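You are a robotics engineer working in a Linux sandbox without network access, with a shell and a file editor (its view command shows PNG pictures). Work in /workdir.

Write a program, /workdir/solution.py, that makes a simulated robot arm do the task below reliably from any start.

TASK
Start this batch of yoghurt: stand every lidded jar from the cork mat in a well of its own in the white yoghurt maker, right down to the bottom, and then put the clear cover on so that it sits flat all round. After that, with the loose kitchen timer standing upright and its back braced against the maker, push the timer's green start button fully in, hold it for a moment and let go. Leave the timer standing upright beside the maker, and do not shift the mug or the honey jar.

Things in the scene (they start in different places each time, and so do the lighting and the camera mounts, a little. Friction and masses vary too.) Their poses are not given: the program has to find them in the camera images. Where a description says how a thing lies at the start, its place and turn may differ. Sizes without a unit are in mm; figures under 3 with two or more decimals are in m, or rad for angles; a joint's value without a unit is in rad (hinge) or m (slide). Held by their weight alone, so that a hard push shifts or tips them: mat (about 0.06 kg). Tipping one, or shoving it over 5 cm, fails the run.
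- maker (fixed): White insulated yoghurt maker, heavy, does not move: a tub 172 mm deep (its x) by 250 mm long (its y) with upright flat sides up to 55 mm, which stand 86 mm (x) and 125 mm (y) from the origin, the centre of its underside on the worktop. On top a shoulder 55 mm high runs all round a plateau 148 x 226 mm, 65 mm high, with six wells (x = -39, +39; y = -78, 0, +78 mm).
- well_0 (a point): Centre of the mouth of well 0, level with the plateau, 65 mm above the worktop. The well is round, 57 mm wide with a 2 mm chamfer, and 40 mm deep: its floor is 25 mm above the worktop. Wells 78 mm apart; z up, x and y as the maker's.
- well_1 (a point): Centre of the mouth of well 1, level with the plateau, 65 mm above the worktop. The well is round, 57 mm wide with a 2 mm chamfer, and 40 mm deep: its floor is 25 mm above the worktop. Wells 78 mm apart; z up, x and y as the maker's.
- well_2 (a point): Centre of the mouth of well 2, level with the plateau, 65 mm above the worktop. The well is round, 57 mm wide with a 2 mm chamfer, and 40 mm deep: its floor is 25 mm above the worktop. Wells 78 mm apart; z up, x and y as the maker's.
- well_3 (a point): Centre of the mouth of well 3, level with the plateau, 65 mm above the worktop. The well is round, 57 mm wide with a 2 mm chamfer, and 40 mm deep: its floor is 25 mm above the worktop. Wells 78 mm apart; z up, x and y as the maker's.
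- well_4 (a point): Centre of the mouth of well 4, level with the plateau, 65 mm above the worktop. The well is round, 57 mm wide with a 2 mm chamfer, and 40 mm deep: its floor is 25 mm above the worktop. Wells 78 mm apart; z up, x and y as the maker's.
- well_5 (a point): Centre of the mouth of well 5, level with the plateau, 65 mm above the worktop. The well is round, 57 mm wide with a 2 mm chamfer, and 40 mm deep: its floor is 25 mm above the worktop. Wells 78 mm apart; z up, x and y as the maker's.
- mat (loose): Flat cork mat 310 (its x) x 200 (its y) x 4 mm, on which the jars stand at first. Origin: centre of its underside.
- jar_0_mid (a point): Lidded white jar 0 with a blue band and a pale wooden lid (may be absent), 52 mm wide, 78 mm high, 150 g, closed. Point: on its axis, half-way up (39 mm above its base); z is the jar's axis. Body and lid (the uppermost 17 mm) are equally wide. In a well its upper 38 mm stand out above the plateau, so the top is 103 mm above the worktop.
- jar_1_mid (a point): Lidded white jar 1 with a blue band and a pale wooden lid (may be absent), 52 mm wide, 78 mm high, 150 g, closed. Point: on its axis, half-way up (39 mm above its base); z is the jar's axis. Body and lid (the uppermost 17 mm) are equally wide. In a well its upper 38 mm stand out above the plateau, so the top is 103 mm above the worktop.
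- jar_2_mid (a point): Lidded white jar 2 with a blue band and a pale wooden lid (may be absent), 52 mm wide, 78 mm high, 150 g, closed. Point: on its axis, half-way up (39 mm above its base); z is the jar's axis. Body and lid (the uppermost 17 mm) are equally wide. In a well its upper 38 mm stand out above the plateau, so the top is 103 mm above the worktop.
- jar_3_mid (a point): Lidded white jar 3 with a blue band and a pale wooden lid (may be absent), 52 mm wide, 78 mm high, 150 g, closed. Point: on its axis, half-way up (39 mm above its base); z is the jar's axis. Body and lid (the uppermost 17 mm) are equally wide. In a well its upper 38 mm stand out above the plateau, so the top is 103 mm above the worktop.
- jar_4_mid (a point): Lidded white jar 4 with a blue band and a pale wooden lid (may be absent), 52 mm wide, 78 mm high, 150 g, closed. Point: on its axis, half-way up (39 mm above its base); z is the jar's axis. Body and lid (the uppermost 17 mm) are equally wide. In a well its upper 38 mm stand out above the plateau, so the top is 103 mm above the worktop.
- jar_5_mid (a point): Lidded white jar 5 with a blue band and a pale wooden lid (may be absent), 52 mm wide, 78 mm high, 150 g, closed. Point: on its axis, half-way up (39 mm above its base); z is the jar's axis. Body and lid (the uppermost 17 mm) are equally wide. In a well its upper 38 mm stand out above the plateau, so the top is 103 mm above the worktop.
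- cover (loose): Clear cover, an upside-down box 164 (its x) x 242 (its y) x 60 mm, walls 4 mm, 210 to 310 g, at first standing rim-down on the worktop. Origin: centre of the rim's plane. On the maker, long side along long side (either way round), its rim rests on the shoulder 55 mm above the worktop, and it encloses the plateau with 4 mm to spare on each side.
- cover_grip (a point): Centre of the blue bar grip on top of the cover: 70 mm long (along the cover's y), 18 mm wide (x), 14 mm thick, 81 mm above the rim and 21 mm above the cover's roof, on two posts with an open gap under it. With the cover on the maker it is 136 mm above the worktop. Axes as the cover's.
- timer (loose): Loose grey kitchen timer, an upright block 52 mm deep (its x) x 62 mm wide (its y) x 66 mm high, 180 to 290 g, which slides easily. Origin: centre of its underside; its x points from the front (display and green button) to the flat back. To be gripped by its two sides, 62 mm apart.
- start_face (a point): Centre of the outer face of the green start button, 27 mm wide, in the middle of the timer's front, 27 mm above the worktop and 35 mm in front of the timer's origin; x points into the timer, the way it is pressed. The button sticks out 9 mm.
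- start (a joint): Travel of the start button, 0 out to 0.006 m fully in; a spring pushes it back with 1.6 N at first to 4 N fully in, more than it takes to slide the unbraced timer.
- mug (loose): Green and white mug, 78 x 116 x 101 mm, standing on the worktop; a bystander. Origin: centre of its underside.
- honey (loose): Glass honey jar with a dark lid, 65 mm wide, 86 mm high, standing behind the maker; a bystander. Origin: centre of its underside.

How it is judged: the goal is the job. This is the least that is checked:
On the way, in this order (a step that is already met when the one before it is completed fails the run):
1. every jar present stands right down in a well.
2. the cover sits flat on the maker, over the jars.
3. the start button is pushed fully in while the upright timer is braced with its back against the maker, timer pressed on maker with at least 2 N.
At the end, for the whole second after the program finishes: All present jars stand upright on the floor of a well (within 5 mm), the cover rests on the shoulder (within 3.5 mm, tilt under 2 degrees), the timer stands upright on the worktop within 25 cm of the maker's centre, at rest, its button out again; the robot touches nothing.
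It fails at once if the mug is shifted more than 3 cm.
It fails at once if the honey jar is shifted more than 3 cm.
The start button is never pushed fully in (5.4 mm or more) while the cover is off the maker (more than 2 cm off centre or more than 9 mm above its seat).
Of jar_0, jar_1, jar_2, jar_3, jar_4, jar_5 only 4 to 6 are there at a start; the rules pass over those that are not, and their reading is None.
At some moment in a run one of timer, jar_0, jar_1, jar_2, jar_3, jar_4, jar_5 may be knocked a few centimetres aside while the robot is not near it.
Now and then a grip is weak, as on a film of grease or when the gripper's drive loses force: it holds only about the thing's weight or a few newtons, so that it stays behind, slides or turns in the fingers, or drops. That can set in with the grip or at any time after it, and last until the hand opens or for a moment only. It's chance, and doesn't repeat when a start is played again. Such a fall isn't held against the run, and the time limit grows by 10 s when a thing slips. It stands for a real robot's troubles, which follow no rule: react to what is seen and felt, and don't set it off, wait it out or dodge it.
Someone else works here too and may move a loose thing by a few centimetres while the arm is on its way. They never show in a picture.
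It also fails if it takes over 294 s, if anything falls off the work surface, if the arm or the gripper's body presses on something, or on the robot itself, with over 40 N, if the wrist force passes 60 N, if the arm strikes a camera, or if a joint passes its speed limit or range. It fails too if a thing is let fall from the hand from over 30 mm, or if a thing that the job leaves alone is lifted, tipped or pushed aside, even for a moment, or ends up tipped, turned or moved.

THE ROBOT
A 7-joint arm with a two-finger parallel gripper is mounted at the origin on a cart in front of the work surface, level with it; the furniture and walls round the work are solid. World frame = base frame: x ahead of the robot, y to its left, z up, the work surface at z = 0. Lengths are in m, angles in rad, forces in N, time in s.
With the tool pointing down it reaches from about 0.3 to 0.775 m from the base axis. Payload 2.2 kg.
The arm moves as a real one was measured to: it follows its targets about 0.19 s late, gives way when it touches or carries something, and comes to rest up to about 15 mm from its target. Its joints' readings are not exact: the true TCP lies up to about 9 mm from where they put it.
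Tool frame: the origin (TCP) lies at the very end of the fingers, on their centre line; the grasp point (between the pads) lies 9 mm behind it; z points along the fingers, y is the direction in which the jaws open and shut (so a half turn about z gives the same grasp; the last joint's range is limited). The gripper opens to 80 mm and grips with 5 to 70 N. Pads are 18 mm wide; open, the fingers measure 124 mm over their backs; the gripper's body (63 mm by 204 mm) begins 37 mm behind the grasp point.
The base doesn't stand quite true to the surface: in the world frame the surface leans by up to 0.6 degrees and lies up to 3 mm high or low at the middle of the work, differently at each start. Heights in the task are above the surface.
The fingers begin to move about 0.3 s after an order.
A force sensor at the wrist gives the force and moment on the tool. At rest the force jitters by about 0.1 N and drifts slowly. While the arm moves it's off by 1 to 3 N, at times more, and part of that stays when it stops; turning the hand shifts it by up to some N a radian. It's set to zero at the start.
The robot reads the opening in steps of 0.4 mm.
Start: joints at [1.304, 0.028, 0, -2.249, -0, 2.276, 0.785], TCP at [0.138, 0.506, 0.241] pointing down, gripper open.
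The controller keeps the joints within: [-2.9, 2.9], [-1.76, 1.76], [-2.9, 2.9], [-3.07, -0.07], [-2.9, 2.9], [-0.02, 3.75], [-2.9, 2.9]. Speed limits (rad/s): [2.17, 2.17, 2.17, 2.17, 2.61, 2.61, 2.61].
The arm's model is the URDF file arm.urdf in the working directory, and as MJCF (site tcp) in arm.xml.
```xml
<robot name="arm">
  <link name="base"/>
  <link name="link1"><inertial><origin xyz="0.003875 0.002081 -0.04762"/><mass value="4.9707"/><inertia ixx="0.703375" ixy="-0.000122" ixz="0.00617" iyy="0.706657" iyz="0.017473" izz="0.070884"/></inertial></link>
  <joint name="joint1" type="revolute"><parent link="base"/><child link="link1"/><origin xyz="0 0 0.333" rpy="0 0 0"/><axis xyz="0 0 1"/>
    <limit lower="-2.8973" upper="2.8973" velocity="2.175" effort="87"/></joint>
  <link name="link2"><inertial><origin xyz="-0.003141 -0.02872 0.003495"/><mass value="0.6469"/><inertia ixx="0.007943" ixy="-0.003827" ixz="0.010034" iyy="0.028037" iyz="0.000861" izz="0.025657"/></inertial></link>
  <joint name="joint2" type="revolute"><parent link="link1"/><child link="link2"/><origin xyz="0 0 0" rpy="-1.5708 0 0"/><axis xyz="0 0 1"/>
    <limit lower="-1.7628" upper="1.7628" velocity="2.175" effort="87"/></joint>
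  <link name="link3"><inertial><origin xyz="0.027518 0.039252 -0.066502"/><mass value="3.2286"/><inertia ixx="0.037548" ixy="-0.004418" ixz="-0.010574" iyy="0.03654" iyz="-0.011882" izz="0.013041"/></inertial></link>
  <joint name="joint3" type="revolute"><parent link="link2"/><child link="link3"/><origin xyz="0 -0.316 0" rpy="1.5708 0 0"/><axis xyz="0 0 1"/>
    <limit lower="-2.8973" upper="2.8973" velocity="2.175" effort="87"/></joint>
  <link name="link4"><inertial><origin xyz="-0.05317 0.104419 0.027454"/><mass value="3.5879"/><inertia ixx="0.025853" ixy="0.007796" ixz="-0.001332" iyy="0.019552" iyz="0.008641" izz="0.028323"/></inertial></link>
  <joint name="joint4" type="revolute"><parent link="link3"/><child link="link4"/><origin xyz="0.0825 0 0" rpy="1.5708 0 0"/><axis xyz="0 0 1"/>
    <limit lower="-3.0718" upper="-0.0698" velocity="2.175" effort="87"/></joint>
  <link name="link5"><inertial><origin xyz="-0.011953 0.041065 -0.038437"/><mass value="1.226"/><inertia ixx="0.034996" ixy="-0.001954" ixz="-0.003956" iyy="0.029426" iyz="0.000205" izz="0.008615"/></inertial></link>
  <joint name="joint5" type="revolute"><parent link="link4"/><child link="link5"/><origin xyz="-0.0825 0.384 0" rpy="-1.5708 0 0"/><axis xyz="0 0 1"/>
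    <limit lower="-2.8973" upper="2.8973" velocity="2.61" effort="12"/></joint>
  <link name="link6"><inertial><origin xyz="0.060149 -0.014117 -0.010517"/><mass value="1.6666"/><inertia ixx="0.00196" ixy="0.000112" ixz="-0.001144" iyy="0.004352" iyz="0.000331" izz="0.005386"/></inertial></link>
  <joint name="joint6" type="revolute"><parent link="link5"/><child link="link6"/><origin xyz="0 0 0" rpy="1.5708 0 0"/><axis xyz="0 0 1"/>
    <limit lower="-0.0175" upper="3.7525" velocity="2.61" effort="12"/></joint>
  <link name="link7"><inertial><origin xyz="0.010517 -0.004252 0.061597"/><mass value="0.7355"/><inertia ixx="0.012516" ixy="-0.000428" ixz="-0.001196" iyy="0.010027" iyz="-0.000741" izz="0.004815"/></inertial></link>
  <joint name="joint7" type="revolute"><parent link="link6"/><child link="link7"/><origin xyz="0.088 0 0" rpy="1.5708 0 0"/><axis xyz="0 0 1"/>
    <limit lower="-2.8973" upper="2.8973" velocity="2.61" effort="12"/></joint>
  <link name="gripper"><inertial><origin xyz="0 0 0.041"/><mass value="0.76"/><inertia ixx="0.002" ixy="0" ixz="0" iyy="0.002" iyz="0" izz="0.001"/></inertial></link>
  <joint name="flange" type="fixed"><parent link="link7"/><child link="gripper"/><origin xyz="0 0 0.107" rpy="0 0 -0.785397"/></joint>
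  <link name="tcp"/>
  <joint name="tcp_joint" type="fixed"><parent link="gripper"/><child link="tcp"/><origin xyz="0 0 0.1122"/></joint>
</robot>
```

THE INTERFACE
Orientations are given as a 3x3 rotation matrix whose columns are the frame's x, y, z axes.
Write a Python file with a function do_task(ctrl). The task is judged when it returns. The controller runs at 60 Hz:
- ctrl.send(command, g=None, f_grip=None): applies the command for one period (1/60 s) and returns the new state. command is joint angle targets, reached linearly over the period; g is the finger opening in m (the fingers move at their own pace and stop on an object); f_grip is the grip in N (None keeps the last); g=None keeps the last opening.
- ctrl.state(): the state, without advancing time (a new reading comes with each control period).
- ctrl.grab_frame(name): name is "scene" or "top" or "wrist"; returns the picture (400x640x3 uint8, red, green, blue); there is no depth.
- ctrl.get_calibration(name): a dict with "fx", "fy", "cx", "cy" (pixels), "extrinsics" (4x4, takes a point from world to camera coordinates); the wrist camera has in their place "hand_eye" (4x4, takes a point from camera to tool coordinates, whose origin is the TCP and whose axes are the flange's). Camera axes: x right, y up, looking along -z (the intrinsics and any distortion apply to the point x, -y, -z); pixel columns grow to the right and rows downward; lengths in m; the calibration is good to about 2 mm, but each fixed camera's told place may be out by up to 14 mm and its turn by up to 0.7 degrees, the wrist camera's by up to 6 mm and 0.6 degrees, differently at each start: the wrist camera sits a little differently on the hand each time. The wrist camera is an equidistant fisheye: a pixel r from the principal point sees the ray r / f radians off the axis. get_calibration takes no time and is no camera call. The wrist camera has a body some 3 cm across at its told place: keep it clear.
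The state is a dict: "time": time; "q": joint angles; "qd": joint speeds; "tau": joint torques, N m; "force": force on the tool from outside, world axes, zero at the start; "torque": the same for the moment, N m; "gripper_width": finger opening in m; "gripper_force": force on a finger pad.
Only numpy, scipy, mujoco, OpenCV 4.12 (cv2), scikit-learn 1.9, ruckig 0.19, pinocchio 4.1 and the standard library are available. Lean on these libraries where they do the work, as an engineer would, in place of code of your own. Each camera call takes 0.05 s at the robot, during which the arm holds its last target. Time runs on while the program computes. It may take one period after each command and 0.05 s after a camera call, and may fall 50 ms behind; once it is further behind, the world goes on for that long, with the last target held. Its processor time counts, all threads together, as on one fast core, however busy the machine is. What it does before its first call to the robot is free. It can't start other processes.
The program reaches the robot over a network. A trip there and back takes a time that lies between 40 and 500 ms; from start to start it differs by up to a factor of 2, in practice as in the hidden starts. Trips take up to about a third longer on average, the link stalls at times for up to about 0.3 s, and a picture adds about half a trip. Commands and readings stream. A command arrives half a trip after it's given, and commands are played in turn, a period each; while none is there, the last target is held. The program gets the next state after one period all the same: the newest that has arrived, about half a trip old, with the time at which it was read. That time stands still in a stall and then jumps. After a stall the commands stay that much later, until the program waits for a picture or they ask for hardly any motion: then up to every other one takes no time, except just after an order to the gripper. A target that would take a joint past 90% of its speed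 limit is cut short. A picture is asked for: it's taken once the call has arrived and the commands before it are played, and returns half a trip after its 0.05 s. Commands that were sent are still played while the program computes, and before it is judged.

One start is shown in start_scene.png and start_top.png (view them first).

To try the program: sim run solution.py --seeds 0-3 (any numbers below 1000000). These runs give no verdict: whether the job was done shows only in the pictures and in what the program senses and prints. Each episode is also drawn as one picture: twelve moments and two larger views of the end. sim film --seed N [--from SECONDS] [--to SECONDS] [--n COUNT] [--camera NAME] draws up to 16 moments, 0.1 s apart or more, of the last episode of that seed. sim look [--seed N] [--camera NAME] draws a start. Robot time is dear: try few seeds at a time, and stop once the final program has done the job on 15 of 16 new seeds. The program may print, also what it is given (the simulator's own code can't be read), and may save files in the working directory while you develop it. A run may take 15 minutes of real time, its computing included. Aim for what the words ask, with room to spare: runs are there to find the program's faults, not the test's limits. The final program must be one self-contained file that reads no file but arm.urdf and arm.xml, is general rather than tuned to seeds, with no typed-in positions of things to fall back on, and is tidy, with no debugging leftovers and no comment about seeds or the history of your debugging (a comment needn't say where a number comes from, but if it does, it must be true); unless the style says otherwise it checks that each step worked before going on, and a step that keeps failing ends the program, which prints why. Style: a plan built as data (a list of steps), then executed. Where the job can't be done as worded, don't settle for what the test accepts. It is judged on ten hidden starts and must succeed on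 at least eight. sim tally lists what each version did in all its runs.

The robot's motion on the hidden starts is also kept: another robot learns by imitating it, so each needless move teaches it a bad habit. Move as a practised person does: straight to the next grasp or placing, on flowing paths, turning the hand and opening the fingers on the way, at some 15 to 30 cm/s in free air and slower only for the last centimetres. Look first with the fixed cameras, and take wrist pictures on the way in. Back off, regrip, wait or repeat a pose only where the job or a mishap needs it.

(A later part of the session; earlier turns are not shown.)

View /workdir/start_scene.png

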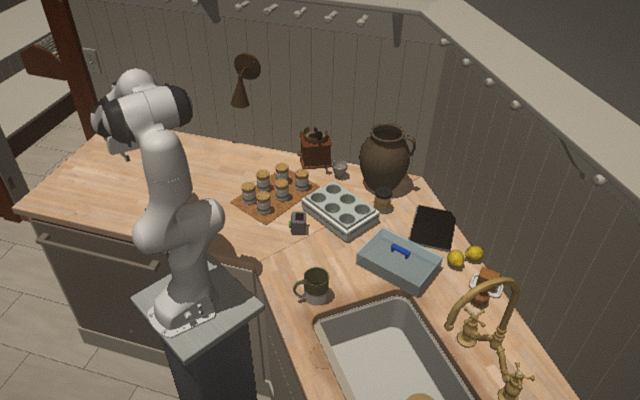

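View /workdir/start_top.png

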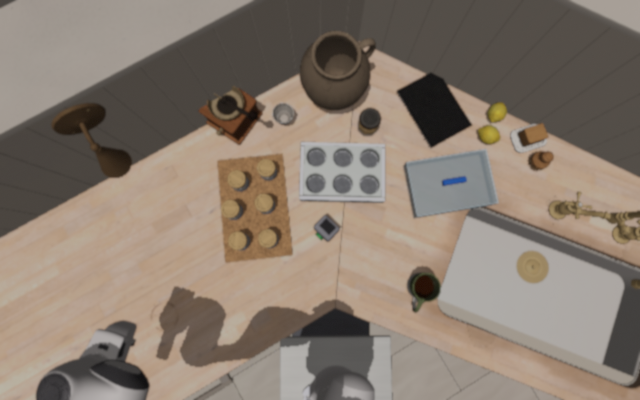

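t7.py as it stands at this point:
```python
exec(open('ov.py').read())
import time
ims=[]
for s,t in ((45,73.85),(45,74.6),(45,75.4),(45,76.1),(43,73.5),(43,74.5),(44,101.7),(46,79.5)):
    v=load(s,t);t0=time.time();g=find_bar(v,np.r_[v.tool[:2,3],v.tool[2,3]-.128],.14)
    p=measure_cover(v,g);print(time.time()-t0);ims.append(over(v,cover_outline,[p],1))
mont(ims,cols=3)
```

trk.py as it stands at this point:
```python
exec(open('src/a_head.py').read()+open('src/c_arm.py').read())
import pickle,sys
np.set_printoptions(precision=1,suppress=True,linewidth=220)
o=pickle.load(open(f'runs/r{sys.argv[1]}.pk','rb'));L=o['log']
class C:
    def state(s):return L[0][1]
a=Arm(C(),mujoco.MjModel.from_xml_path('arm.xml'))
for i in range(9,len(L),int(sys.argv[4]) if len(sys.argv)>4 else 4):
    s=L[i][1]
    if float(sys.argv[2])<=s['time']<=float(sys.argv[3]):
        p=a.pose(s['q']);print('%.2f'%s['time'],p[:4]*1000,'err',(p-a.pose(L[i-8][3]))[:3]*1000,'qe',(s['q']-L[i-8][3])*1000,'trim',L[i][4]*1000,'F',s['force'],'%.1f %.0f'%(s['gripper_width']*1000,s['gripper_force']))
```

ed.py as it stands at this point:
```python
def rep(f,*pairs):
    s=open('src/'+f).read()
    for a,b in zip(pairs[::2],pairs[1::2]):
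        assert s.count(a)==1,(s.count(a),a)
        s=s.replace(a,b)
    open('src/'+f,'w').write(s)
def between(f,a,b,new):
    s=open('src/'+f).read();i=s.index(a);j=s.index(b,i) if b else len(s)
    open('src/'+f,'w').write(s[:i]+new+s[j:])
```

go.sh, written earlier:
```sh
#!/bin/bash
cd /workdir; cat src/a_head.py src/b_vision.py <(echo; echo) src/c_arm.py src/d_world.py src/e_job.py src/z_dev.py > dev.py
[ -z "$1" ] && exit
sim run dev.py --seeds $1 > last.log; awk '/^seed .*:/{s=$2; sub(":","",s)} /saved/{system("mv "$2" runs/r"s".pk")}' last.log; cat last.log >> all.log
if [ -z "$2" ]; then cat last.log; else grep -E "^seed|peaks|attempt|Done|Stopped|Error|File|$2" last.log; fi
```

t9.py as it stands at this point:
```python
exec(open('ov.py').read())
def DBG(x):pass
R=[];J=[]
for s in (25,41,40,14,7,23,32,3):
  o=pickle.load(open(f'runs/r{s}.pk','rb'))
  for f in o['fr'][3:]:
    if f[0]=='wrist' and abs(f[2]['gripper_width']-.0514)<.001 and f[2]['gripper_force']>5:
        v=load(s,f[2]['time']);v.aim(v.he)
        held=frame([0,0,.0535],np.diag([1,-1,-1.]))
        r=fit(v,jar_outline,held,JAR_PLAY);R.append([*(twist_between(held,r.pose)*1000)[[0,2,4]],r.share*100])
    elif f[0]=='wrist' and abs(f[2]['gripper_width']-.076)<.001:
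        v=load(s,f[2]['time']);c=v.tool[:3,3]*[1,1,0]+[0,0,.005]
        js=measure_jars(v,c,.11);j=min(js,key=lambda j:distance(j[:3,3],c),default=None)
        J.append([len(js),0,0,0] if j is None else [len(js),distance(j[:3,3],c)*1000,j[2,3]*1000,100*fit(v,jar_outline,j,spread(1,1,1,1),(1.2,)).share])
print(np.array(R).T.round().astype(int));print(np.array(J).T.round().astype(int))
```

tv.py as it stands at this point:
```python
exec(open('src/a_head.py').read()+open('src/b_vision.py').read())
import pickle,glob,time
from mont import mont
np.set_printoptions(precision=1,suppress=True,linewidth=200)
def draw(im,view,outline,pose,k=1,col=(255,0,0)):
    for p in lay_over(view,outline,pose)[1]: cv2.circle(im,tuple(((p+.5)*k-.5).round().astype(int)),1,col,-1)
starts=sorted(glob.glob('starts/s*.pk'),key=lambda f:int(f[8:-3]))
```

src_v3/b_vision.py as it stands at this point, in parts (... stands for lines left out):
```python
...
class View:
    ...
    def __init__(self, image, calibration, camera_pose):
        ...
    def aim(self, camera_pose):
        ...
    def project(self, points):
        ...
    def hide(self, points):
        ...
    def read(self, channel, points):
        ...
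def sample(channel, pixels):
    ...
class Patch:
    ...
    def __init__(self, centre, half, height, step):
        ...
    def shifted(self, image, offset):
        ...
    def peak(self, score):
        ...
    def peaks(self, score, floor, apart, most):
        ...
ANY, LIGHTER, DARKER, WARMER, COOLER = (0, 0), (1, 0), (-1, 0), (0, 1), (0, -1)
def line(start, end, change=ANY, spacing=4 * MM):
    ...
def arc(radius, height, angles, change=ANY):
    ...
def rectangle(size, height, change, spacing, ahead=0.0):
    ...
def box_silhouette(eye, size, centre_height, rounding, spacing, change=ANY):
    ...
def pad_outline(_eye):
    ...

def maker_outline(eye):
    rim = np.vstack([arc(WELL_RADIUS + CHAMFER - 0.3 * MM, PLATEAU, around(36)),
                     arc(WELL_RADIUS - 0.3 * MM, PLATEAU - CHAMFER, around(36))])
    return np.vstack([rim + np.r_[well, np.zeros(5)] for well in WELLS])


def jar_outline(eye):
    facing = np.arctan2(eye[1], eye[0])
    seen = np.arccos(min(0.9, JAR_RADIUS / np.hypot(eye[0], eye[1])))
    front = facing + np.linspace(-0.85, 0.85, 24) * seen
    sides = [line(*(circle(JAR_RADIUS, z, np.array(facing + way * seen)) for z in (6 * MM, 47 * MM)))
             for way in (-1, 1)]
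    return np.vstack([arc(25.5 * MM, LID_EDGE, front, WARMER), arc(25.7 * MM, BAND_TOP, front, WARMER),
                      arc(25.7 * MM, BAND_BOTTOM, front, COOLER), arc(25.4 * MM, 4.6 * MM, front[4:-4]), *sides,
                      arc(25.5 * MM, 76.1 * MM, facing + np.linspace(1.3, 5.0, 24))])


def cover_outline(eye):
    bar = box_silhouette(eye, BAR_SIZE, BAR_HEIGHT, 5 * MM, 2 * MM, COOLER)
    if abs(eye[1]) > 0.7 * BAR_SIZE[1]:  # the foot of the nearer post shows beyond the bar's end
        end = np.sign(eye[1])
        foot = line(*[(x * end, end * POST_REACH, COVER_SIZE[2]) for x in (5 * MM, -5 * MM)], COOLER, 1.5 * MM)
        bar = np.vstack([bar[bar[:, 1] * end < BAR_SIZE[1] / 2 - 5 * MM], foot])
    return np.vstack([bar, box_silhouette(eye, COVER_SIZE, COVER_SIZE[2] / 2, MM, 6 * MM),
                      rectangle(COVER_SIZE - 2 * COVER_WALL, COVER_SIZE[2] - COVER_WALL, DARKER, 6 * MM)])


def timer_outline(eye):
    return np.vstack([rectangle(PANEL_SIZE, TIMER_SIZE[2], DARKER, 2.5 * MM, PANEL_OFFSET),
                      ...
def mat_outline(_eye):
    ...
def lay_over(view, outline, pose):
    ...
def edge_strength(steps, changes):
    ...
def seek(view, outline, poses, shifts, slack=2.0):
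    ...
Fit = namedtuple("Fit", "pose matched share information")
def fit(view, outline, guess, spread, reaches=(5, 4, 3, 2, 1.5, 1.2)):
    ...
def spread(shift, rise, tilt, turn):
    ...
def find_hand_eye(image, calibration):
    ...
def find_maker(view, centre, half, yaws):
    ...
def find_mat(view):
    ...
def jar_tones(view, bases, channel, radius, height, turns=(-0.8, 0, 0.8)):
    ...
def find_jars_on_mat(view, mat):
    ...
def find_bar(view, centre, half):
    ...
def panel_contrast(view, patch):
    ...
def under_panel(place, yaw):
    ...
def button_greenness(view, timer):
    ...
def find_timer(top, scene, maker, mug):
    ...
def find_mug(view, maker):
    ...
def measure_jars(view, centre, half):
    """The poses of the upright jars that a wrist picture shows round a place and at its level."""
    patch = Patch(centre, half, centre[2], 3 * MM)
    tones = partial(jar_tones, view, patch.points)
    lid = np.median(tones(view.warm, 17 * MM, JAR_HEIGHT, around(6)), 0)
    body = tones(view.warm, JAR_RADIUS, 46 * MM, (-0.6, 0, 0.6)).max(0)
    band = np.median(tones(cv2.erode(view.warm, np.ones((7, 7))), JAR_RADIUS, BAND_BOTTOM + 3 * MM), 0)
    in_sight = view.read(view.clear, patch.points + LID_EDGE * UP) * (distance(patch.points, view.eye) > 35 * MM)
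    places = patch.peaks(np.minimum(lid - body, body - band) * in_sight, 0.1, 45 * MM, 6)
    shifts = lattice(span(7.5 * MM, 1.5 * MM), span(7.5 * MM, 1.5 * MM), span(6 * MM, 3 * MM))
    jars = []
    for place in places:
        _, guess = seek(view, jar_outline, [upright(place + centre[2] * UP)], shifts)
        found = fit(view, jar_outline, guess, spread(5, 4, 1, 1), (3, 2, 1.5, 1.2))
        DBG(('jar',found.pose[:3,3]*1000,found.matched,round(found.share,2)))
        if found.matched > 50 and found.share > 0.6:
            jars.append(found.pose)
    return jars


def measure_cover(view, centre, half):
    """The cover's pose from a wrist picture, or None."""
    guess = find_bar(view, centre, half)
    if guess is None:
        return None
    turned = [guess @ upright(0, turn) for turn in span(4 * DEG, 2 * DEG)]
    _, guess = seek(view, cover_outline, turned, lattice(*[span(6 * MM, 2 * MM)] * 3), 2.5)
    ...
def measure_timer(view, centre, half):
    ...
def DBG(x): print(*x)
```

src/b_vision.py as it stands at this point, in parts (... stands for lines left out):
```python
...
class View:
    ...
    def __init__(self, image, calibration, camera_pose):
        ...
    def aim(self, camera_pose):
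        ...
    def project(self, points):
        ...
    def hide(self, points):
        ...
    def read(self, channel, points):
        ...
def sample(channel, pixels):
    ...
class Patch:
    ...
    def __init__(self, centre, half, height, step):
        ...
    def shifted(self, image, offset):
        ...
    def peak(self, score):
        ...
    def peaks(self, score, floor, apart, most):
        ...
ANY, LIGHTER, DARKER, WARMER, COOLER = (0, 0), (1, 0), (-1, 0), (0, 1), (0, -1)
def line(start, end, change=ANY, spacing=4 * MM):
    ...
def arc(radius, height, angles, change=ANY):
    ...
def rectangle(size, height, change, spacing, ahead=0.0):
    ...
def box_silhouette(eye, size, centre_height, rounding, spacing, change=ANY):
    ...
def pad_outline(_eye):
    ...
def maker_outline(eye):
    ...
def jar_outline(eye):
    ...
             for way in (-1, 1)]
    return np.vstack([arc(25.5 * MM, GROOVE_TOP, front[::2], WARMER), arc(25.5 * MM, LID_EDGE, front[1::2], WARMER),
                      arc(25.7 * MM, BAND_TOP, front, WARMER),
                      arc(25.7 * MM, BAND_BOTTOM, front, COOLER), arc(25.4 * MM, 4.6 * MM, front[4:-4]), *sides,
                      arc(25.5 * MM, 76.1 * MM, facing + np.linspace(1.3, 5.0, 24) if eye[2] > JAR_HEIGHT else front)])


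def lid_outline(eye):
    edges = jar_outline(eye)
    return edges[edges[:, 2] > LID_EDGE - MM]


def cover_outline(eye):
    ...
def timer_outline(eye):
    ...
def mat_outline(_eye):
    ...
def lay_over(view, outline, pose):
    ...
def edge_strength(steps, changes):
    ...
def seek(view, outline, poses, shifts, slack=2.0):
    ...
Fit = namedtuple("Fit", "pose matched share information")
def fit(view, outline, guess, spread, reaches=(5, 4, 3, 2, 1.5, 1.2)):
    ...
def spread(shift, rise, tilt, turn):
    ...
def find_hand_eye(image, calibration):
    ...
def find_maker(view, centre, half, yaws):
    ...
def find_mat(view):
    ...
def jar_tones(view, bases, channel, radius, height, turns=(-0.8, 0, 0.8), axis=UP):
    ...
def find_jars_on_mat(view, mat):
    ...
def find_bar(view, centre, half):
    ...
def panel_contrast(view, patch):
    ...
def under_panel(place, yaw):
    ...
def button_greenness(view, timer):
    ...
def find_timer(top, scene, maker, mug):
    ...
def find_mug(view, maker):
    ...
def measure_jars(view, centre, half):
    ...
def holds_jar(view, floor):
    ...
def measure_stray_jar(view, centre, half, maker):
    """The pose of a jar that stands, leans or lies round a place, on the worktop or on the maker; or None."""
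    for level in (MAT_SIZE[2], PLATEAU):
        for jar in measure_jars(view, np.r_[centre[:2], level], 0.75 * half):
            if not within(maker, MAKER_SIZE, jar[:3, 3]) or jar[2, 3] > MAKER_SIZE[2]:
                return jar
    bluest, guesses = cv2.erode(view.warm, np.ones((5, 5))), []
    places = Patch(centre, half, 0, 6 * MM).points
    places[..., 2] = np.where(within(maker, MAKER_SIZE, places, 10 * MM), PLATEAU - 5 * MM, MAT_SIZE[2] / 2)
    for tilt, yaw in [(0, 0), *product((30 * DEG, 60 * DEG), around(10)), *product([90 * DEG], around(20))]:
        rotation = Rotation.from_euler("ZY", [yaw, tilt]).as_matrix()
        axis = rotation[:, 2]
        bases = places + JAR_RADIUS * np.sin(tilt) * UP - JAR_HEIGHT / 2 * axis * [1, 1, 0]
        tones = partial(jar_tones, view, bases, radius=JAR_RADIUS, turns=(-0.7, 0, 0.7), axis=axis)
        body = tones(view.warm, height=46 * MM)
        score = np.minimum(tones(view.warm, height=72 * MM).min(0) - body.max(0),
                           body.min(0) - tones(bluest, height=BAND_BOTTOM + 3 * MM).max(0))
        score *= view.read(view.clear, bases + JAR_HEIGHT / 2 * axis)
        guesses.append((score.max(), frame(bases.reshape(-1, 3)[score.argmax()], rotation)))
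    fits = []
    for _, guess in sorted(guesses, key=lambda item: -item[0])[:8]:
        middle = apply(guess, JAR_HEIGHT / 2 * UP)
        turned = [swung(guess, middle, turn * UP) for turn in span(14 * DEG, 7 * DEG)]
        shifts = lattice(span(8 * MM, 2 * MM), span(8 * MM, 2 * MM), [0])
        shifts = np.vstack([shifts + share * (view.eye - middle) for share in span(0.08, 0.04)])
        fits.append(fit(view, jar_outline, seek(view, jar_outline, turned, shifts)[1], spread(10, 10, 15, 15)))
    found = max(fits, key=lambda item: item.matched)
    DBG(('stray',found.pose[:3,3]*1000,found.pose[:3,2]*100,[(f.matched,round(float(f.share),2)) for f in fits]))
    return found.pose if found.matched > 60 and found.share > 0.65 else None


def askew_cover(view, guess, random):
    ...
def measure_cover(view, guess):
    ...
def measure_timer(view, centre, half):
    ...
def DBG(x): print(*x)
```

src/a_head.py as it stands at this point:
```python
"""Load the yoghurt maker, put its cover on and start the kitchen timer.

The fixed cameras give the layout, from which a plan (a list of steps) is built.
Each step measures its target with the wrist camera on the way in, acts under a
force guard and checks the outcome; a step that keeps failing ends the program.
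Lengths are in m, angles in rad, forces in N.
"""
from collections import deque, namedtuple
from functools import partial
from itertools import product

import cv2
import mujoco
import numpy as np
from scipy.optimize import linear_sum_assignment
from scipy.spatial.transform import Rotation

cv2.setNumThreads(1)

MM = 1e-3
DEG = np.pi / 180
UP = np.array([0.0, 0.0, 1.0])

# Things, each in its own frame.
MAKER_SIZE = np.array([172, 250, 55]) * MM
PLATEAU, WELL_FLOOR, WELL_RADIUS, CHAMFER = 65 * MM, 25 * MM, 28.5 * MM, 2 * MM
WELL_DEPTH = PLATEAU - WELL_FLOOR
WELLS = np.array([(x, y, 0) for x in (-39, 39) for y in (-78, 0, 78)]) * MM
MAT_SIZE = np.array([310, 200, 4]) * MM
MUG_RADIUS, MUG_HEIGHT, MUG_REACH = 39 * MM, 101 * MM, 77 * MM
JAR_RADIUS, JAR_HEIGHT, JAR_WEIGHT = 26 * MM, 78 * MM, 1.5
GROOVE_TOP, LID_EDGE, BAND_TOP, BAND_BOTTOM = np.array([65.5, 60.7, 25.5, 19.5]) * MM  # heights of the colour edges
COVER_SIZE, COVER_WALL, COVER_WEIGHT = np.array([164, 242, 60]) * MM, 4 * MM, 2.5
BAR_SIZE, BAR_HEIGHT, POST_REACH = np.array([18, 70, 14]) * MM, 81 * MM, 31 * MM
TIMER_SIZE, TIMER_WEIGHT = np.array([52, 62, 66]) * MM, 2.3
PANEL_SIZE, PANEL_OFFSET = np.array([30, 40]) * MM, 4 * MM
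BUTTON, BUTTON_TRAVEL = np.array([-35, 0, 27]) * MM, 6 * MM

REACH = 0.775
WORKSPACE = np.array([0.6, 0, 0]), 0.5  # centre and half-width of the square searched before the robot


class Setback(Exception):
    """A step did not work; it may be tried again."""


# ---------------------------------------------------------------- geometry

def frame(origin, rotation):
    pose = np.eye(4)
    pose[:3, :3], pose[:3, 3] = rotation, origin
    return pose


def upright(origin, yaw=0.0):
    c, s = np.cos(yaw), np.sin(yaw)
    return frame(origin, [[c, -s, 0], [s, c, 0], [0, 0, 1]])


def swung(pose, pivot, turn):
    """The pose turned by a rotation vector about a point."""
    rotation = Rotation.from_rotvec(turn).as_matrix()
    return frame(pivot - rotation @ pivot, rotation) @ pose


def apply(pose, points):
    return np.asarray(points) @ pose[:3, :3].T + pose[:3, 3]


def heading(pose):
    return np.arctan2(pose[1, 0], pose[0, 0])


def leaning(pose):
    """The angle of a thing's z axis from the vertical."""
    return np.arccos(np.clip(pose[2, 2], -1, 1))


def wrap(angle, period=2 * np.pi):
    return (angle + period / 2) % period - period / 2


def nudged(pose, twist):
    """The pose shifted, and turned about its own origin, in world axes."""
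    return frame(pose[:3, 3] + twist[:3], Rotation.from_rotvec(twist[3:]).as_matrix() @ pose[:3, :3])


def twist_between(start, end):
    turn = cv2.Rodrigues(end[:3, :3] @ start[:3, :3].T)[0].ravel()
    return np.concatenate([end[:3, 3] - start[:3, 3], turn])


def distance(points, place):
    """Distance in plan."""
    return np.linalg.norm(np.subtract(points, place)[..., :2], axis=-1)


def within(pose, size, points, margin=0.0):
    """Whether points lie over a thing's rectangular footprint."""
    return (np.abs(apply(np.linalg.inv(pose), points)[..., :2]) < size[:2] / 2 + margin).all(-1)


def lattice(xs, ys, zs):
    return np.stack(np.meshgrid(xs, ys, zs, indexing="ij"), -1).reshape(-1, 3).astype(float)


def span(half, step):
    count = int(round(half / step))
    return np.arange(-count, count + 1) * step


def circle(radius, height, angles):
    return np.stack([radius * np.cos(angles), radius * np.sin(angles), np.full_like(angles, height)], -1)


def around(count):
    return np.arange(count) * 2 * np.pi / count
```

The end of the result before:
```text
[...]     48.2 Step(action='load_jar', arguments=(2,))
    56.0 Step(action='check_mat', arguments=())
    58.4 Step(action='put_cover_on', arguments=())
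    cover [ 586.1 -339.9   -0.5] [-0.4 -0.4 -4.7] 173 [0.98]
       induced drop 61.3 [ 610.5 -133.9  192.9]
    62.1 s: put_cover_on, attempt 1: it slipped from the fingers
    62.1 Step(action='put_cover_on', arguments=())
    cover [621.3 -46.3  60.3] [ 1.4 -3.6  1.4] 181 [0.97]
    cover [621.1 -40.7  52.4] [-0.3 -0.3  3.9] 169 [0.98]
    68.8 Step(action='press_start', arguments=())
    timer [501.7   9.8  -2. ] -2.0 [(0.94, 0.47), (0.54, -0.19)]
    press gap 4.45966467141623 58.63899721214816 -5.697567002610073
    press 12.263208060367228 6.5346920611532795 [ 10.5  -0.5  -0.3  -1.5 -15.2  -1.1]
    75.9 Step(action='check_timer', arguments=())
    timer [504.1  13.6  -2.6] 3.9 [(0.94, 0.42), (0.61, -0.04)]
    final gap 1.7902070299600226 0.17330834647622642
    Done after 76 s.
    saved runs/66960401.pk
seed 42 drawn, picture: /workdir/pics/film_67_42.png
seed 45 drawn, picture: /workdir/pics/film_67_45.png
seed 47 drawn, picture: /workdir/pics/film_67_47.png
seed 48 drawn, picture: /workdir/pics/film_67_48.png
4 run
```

```bash
cd /workdir && cat > t7.py <<'E'
exec(open('ov.py').read())
ims=[]
for s,a,b in ((45,7,16),(45,118,118.4),(47,67,73)):
  o=pickle.load(open(f'runs/r{s}.pk','rb'))
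  for f in o['fr']:
    if a<f[2]['time']<b: print(s,f[2]['time']);ims.append(np.clip(f[1]*1.3,0,255).astype('uint8'))
mont(ims[:9],cols=3)
E
python t7.py; grep -A22 "8.8 Step" last.log | cut -c1-150; python trk.py 45 8.5 13 8 | sed 's/err.*F/F/'
```

View /workdir/m.png

```text
45 7.7917
45 14.35
45 15.4
45 118.3417
47 67.5583
47 68.8333
47 70.4333
47 72.6417
    8.8 Step(action='load_jar', arguments=(5,))
    lower [-0.5 -0.4 -0.9 -1.8  0.4 -1. ] [-0.4  0.3  0.8] True
    jar [535.7 173.6   1.4] 5 0.07
    jar [395.5 175.5  -0.6] 25 0.19
    jar [458.   -7.8  -4.1] 29 0.23
    14.3 s: the jar is not where it stood
    14.3 Step(action='find_jar', arguments=(array([0.4, 0.1, 0. ]),))
    well [ 600.7 -125.9   26.4] -0.0 [ 1.5 -0.2  1.7 -0.   2.3  0. ] 6 0.29
    well [590.6 -48.6  26.3] 0.03 [0. 0. 0. 0. 0. 0.] 0 0.0
    well [580.5  28.8  26.3] 0.0 [-1.2 -1.3 -1.1  1.4 -1.2 -0. ] 3 0.08
    well [ 678.  -115.8   26.4] -0.01 [0. 0. 0. 0. 0. 0.] 0 0.0
    well [667.9 -38.5  26.3] 0.01 [0. 0. 0. 0. 0. 0.] 0 0.0
    well [657.8  38.9  26.3] 0.02 [0. 0. 0. 0. 0. 0.] 0 0.0
    jar [488.5 -30.2  14. ] 35 0.27
    jar [445.2 -53.8   7.7] 20 0.15
    jar [410.7 167.6  11. ] 21 0.17
    jar [485.5 162.5  10.6] 16 0.12
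    jar [540.5 167.6  12.9] 17 0.13
    jar [517.5 249.   -1.6] 12 0.38
    jar [462.2 -22.8  68.1] 22 0.17
    jar [468.  147.9  63.9] 17 0.13
    jar [488.3 232.4  63.6] 13 0.28
    jar [400.1 159.4  66.7] 19 0.17
--
    68.8 Step(action='press_start', arguments=())
    timer [501.7   9.8  -2. ] -2.0 [(0.94, 0.47), (0.54, -0.19)]
    press gap 4.45966467141623 58.63899721214816 -5.697567002610073
    press 12.263208060367228 6.5346920611532795 [ 10.5  -0.5  -0.3  -1.5 -15.2  -1.1]
    75.9 Step(action='check_timer', arguments=())
    timer [504.1  13.6  -2.6] 3.9 [(0.94, 0.42), (0.61, -0.04)]
    final gap 1.7902070299600226 0.17330834647622642
    Done after 76 s.
    saved runs/66960401.pk
seed 42 drawn, picture: /workdir/pics/film_67_42.png
seed 45 drawn, picture: /workdir/pics/film_67_45.png
seed 47 drawn, picture: /workdir/pics/film_67_47.png
seed 48 drawn, picture: /workdir/pics/film_67_48.png
4 run
8.53 [ 663.9   40.8  139.7 3258.2] F [-0.9  0.4 -1.4] 51.4 40
8.66 [ 664.2   39.9  143.  3256.8] F [-0.8  0.4 -2.1] 51.4 40
8.92 [ 665.2   39.9  151.1 3256.8] F [-0.9  0.2 -1.9] 51.4 40
9.06 [ 665.2   39.9  152.5 3256.7] F [-0.9  0.  -1.5] 51.4 40
9.18 [ 665.2   39.9  153.8 3256.8] F [-0.6  0.4 -2.2] 51.4 40
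9.32 [ 662.    40.4  161.7 3255.1] F [ 0.3 -0.  -1.4] 51.4 40
9.46 [ 645.5   45.2  167.8 3244.5] F [0.9 0.3 0.8] 51.4 40
9.59 [ 621.6   52.5  167.6 3232.4] F [ 0.6  0.  -2.1] 51.4 40
9.72 [ 599.6   58.1  166.8 3221.2] F [ 0.5  0.6 -0.7] 51.4 40
9.86 [ 574.9   63.7  166.2 3208. ] F [-0.5  1.  -0.5] 51.4 40
9.98 [ 553.2   69.1  165.7 3196.3] F [ 0.1 -0.2 -1.5] 51.4 40
10.12 [ 529.9   75.1  164.6 3184. ] F [-0.2  0.8 -1.1] 51.4 40
10.26 [ 505.1   81.8  158.1 3171.2] F [-1.3  1.   0.7] 51.4 40
10.39 [ 481.1   87.9  140.2 3159.3] F [-1.3 -0.4 -1.1] 51.4 40
10.52 [ 460.8   93.5  118.4 3149. ] F [-1.7 -0.3 -2.5] 51.4 40
10.66 [ 449.1   96.9  105.3 3143.2] F [-1.4  0.5 -3. ] 51.4 40
10.78 [ 448.7   97.3  104.6 3142.4] F [-0.6  0.4 -1.7] 51.4 40
10.93 [ 448.4   97.4  104.2 3142.4] F [-0.3 -0.3 -0.9] 51.4 40
11.06 [ 448.3   97.7  100.  3142.3] F [-0.1  0.4 -1.1] 51.4 40
11.19 [ 447.9   98.1   94.8 3142.4] F [-0.3  0.5 -1.5] 51.4 40
11.32 [ 447.4   98.3   89.6 3142. ] F [-0.2  0.3 -1.6] 51.4 40
11.45 [ 447.    98.1   83.9 3141.1] F [-1.1  0.1 -2.2] 51.4 40
11.59 [ 446.6   98.    78.8 3140.2] F [-0.6  0.3 -1.4] 51.4 40
11.72 [ 446.4   98.    75.6 3139.9] F [-0.4  0.1  4.7] 51.4 40
11.86 [ 447.2   98.1   75.6 3139.9] F [-0.7 -0.5  2.7] 51.4 40
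11.98 [ 447.4   98.2   75.5 3139.9] F [-0.7 -0.8  3.2] 51.4 40
12.12 [ 447.4   98.2   75.5 3140. ] F [-0.7 -0.6  3.1] 51.4 40
12.25 [ 447.4   98.2   75.5 3139.9] F [-0.5  0.4  0.1] 59.6 0
12.39 [ 447.4   98.2   75.5 3140. ] F [-0.6  0.5  0.1] 73.1 0
12.53 [ 447.6   98.2   76.  3140.1] F [-0.4  0.4 -1.2] 75.8 0
12.66 [ 447.8   98.3   86.5 3141.5] F [-0.7  0.4 -0.1] 75.8 0
12.79 [ 448.    98.2  103.3 3140.6] F [-0.8  0.9  1.1] 75.8 0
12.92 [ 447.6   98.3  108.8 3139.2] F [-0.3  0.2  0.7] 75.8 0
```

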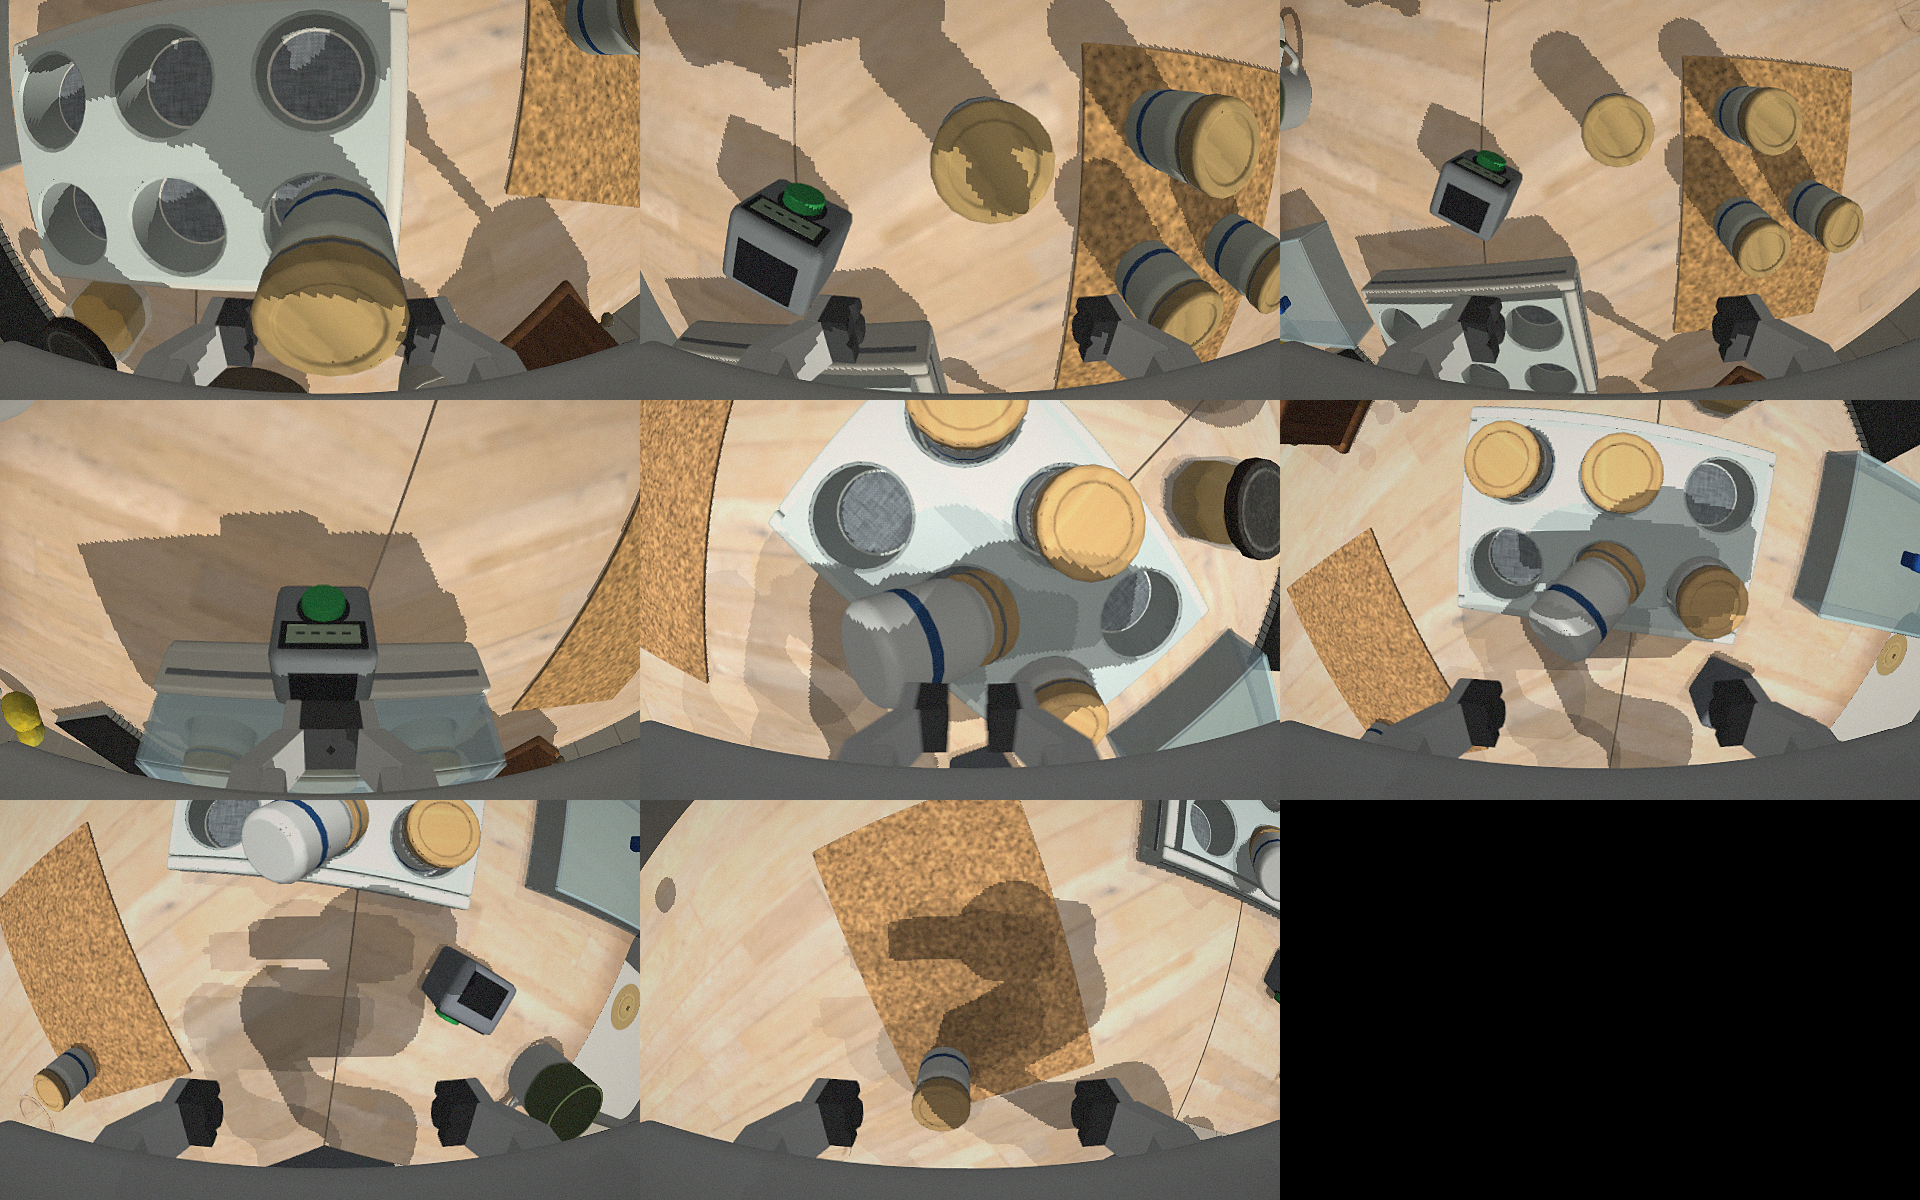

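```bash
cd /workdir && grep -B12 "8.8 Step(action='load" last.log | cut -c1-150 | head -14; python - <<'E'
from ed import *
between('b_vision.py','def jar_outline','def lid_outline','''def jar_outline(eye):
    facing = np.arctan2(eye[1], eye[0])
    seen = np.arccos(min(0.9, JAR_RADIUS / np.hypot(eye[0], eye[1])))
    front, back = facing + np.linspace(-0.85, 0.85, 24) * seen, facing + np.linspace(1.3, 5.0, 24)
    sides = [line(*(circle(JAR_RADIUS, z, np.array(facing + way * seen)) for z in (6 * MM, 47 * MM)))
             for way in (-1, 1)]
    return np.vstack([arc(25.5 * MM, GROOVE_TOP, front[::2], WARMER), arc(25.5 * MM, LID_EDGE, front[1::2], WARMER),
                      arc(25.7 * MM, BAND_TOP, front, WARMER), arc(25.7 * MM, BAND_BOTTOM, front, COOLER), *sides,
                      arc(25.4 * MM, 4.6 * MM, (front if eye[2] > 0 else back)[4:-4]),
                      arc(25.5 * MM, LID_BRIM, back if eye[2] > JAR_HEIGHT else front)])


def brim_outline(_eye):
    """All that shows of a jar right under the camera."""
    return arc(25.5 * MM, LID_BRIM, around(60))


''')
rep('a_head.py','GROOVE_TOP, LID_EDGE, BAND_TOP, BAND_BOTTOM = np.array([65.5, 60.7, 25.5, 19.5]) * MM  # heights of the colour edges',
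'LID_BRIM, GROOVE_TOP, LID_EDGE, BAND_TOP, BAND_BOTTOM = np.array([76.1, 65.5, 60.7, 25.5, 19.5]) * MM  # edges on a jar')
rep('b_vision.py','''            jars.append(found.pose)
    return jars
''','''            jars.append(found.pose)
    shifts = lattice(span(40 * MM, 2 * MM), span(40 * MM, 2 * MM), span(4 * MM, 4 * MM))
    _, guess = seek(view, brim_outline, [upright((*view.eye[:2], centre[2]))], shifts, 3)
    found = fit(view, brim_outline, guess, spread(5, 4, 0.1, 0.1), (3, 2, 1.5, 1.2))
    base = found.pose[:3, 3]
    wooden = jar_tones(view, base[None, None], view.warm, 12 * MM, JAR_HEIGHT, around(6)).min() > 0.25
    DBG(('jar brim',base*1000,found.matched,wooden,round(float(distance(base,view.eye))*1000)))
    if found.matched > 40 and wooden and all(distance(jar[:3, 3], base) > 45 * MM for jar in jars):
        jars.append(found.pose)
    return jars
''',
'*product((30 * DEG, 60 * DEG), around(10))','*product(np.array([30, 60, 120]) * DEG, around(10))',
'bases = places + JAR_RADIUS * np.sin(tilt) * UP - JAR_HEIGHT / 2 * axis * [1, 1, 0]',
'bases = places + (JAR_RADIUS * np.sin(tilt) + JAR_HEIGHT / 2 * abs(axis[2])) * UP - JAR_HEIGHT / 2 * axis',
'''PLATEAU - 5 * MM, MAT_SIZE[2] / 2)''','''PLATEAU - 8 * MM, MAT_SIZE[2] / 2)''')
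E
./go.sh; cat > t7.py <<'E'
exec(open('ov.py').read())
B=[]
def DBG(x):
    if x[0]=='jar brim':B.append((x[2],int(x[3]),x[4],int(x[1][2])))
    if x[0]=='stray':print(*x)
for s,t,z in ((45,14.35,0),(45,15.4,0)):
    v=load(s,t);print([j[:3,3]*1000 for j in measure_jars(v,np.r_[v.tool[:2,3],z],.11)])
print(B);B.clear()
for s in (25,41,40,14,7,23,32,48):
  o=pickle.load(open(f'runs/r{s}.pk','rb'))
  for f in o['fr'][3:]:
    if f[0]=='wrist' and abs(f[2]['gripper_width']-.076)<.001:
        v=load(s,f[2]['time']);measure_jars(v,v.tool[:3,3]*[1,1,0]+[0,0,.005],.11)
print(sorted(B)[::-1])
for t in (68.8,70.4):
    v=load(47,t);measure_stray_jar(v,v.eye,.24,upright((.625,.01,0),-.05))
E
python t7.py
```

```text
  printed:
    late/early (0.015, True) (0.015, True)
    0.6 Step(action='load_jar', arguments=(5,))
    jar [597.2 230.2  12.6] 119 0.9
    grasp [ 0.1 -0.3 53.7] 0.05135 40.00060558319092 [-0.8 -0.1  0.2]
       induced drop 6.0 [654.1  51.1 139.6]
    held [  0.8  -0.1   0.7  -2.  -18.7  -0. ] [ 0.9 -0.1 54.4] 105 0.95
    maker [  8.4 -11.5   8.8  -5.1 -15.6  17.7] 314 0.81
      kf [629.2 -43.5   1.3  -0.8  -0.3 129.6] [ 0.6  7.9  2.4 -5.3  3.1 -1.4  0.6]
    lower [ 0.1  4.2 50.3  4.  -5.4 -4.8] [-5.4  1.4 14.9] True
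    held [ -29.4   -0.1   11.5   -3.  -423.9    0.2] [-28.4  -0.2  65.8] 86 0.72
    8.8 s: load_jar, attempt 1: the jar caught on the well's rim
    8.8 Step(action='load_jar', arguments=(5,))
[array([394.2, 109.1,   2.5])]
[array([395.8, 108. ,   2. ])]
[(59, 1, 33, 2), (56, 1, 34, 1)]
[(50, 0, 28, 3), (45, 1, 53, 9), (31, 1, 53, 11), (30, 0, 25, -3), (29, 1, 46, 3), (29, 0, 15, -2), (28, 1, 30, 9), (28, 1, 21, 7), (28, 1, 7, 11), (27, 0, 25, 3), (26, 1, 57, 10), (26, 1, 55, 7), (26, 1, 10, 4), (26, 0, 33, 6), (26, 0, 27, 0), (25, 1, 37, -2), (25, 1, 15, 5), (25, 0, 49, 4), (25, 0, 44, 4), (24, 1, 45, 4), (24, 1, 44, 1), (24, 1, 38, 3), (24, 1, 23, 0), (24, 1, 20, 0), (24, 1, 18, 0), (24, 0, 45, 8), (24, 0, 23, 7), (23, 1, 25, 2), (22, 1, 40, 6), (22, 1, 28, 7), (22, 0, 32, 2), (21, 1, 53, 9), (21, 1, 43, -1), (21, 0, 32, 8), (21, 0, 25, 9), (20, 1, 32, 0), (20, 1, 28, 9), (20, 1, 25, 0), (20, 0, 17, 0), (19, 1, 19, 2), (19, 0, 22, 8), (18, 1, 43, 1), (18, 1, 37, 6), (17, 1, 42, 0), (17, 1, 6, 6), (17, 0, 19, -1), (16, 1, 54, 8), (16, 1, 50, 0), (16, 0, 41, 1)]
stray [579.4  13.7  89.8] [-37.3  49.7  78.3] [(62, 0.47), (24, 0.22), (51, 0.39), (60, 0.45), (58, 0.44), (22, 0.22), (37, 0.28), (21, 0.19)]
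stray [329.9 161.7  27.1] [87.5 -4.5 48.2] [(17, 0.31), (21, 0.35), (16, 0.38), (15, 0.23), (22, 0.22), (18, 0.31), (14, 0.11), (28, 0.51)]
```

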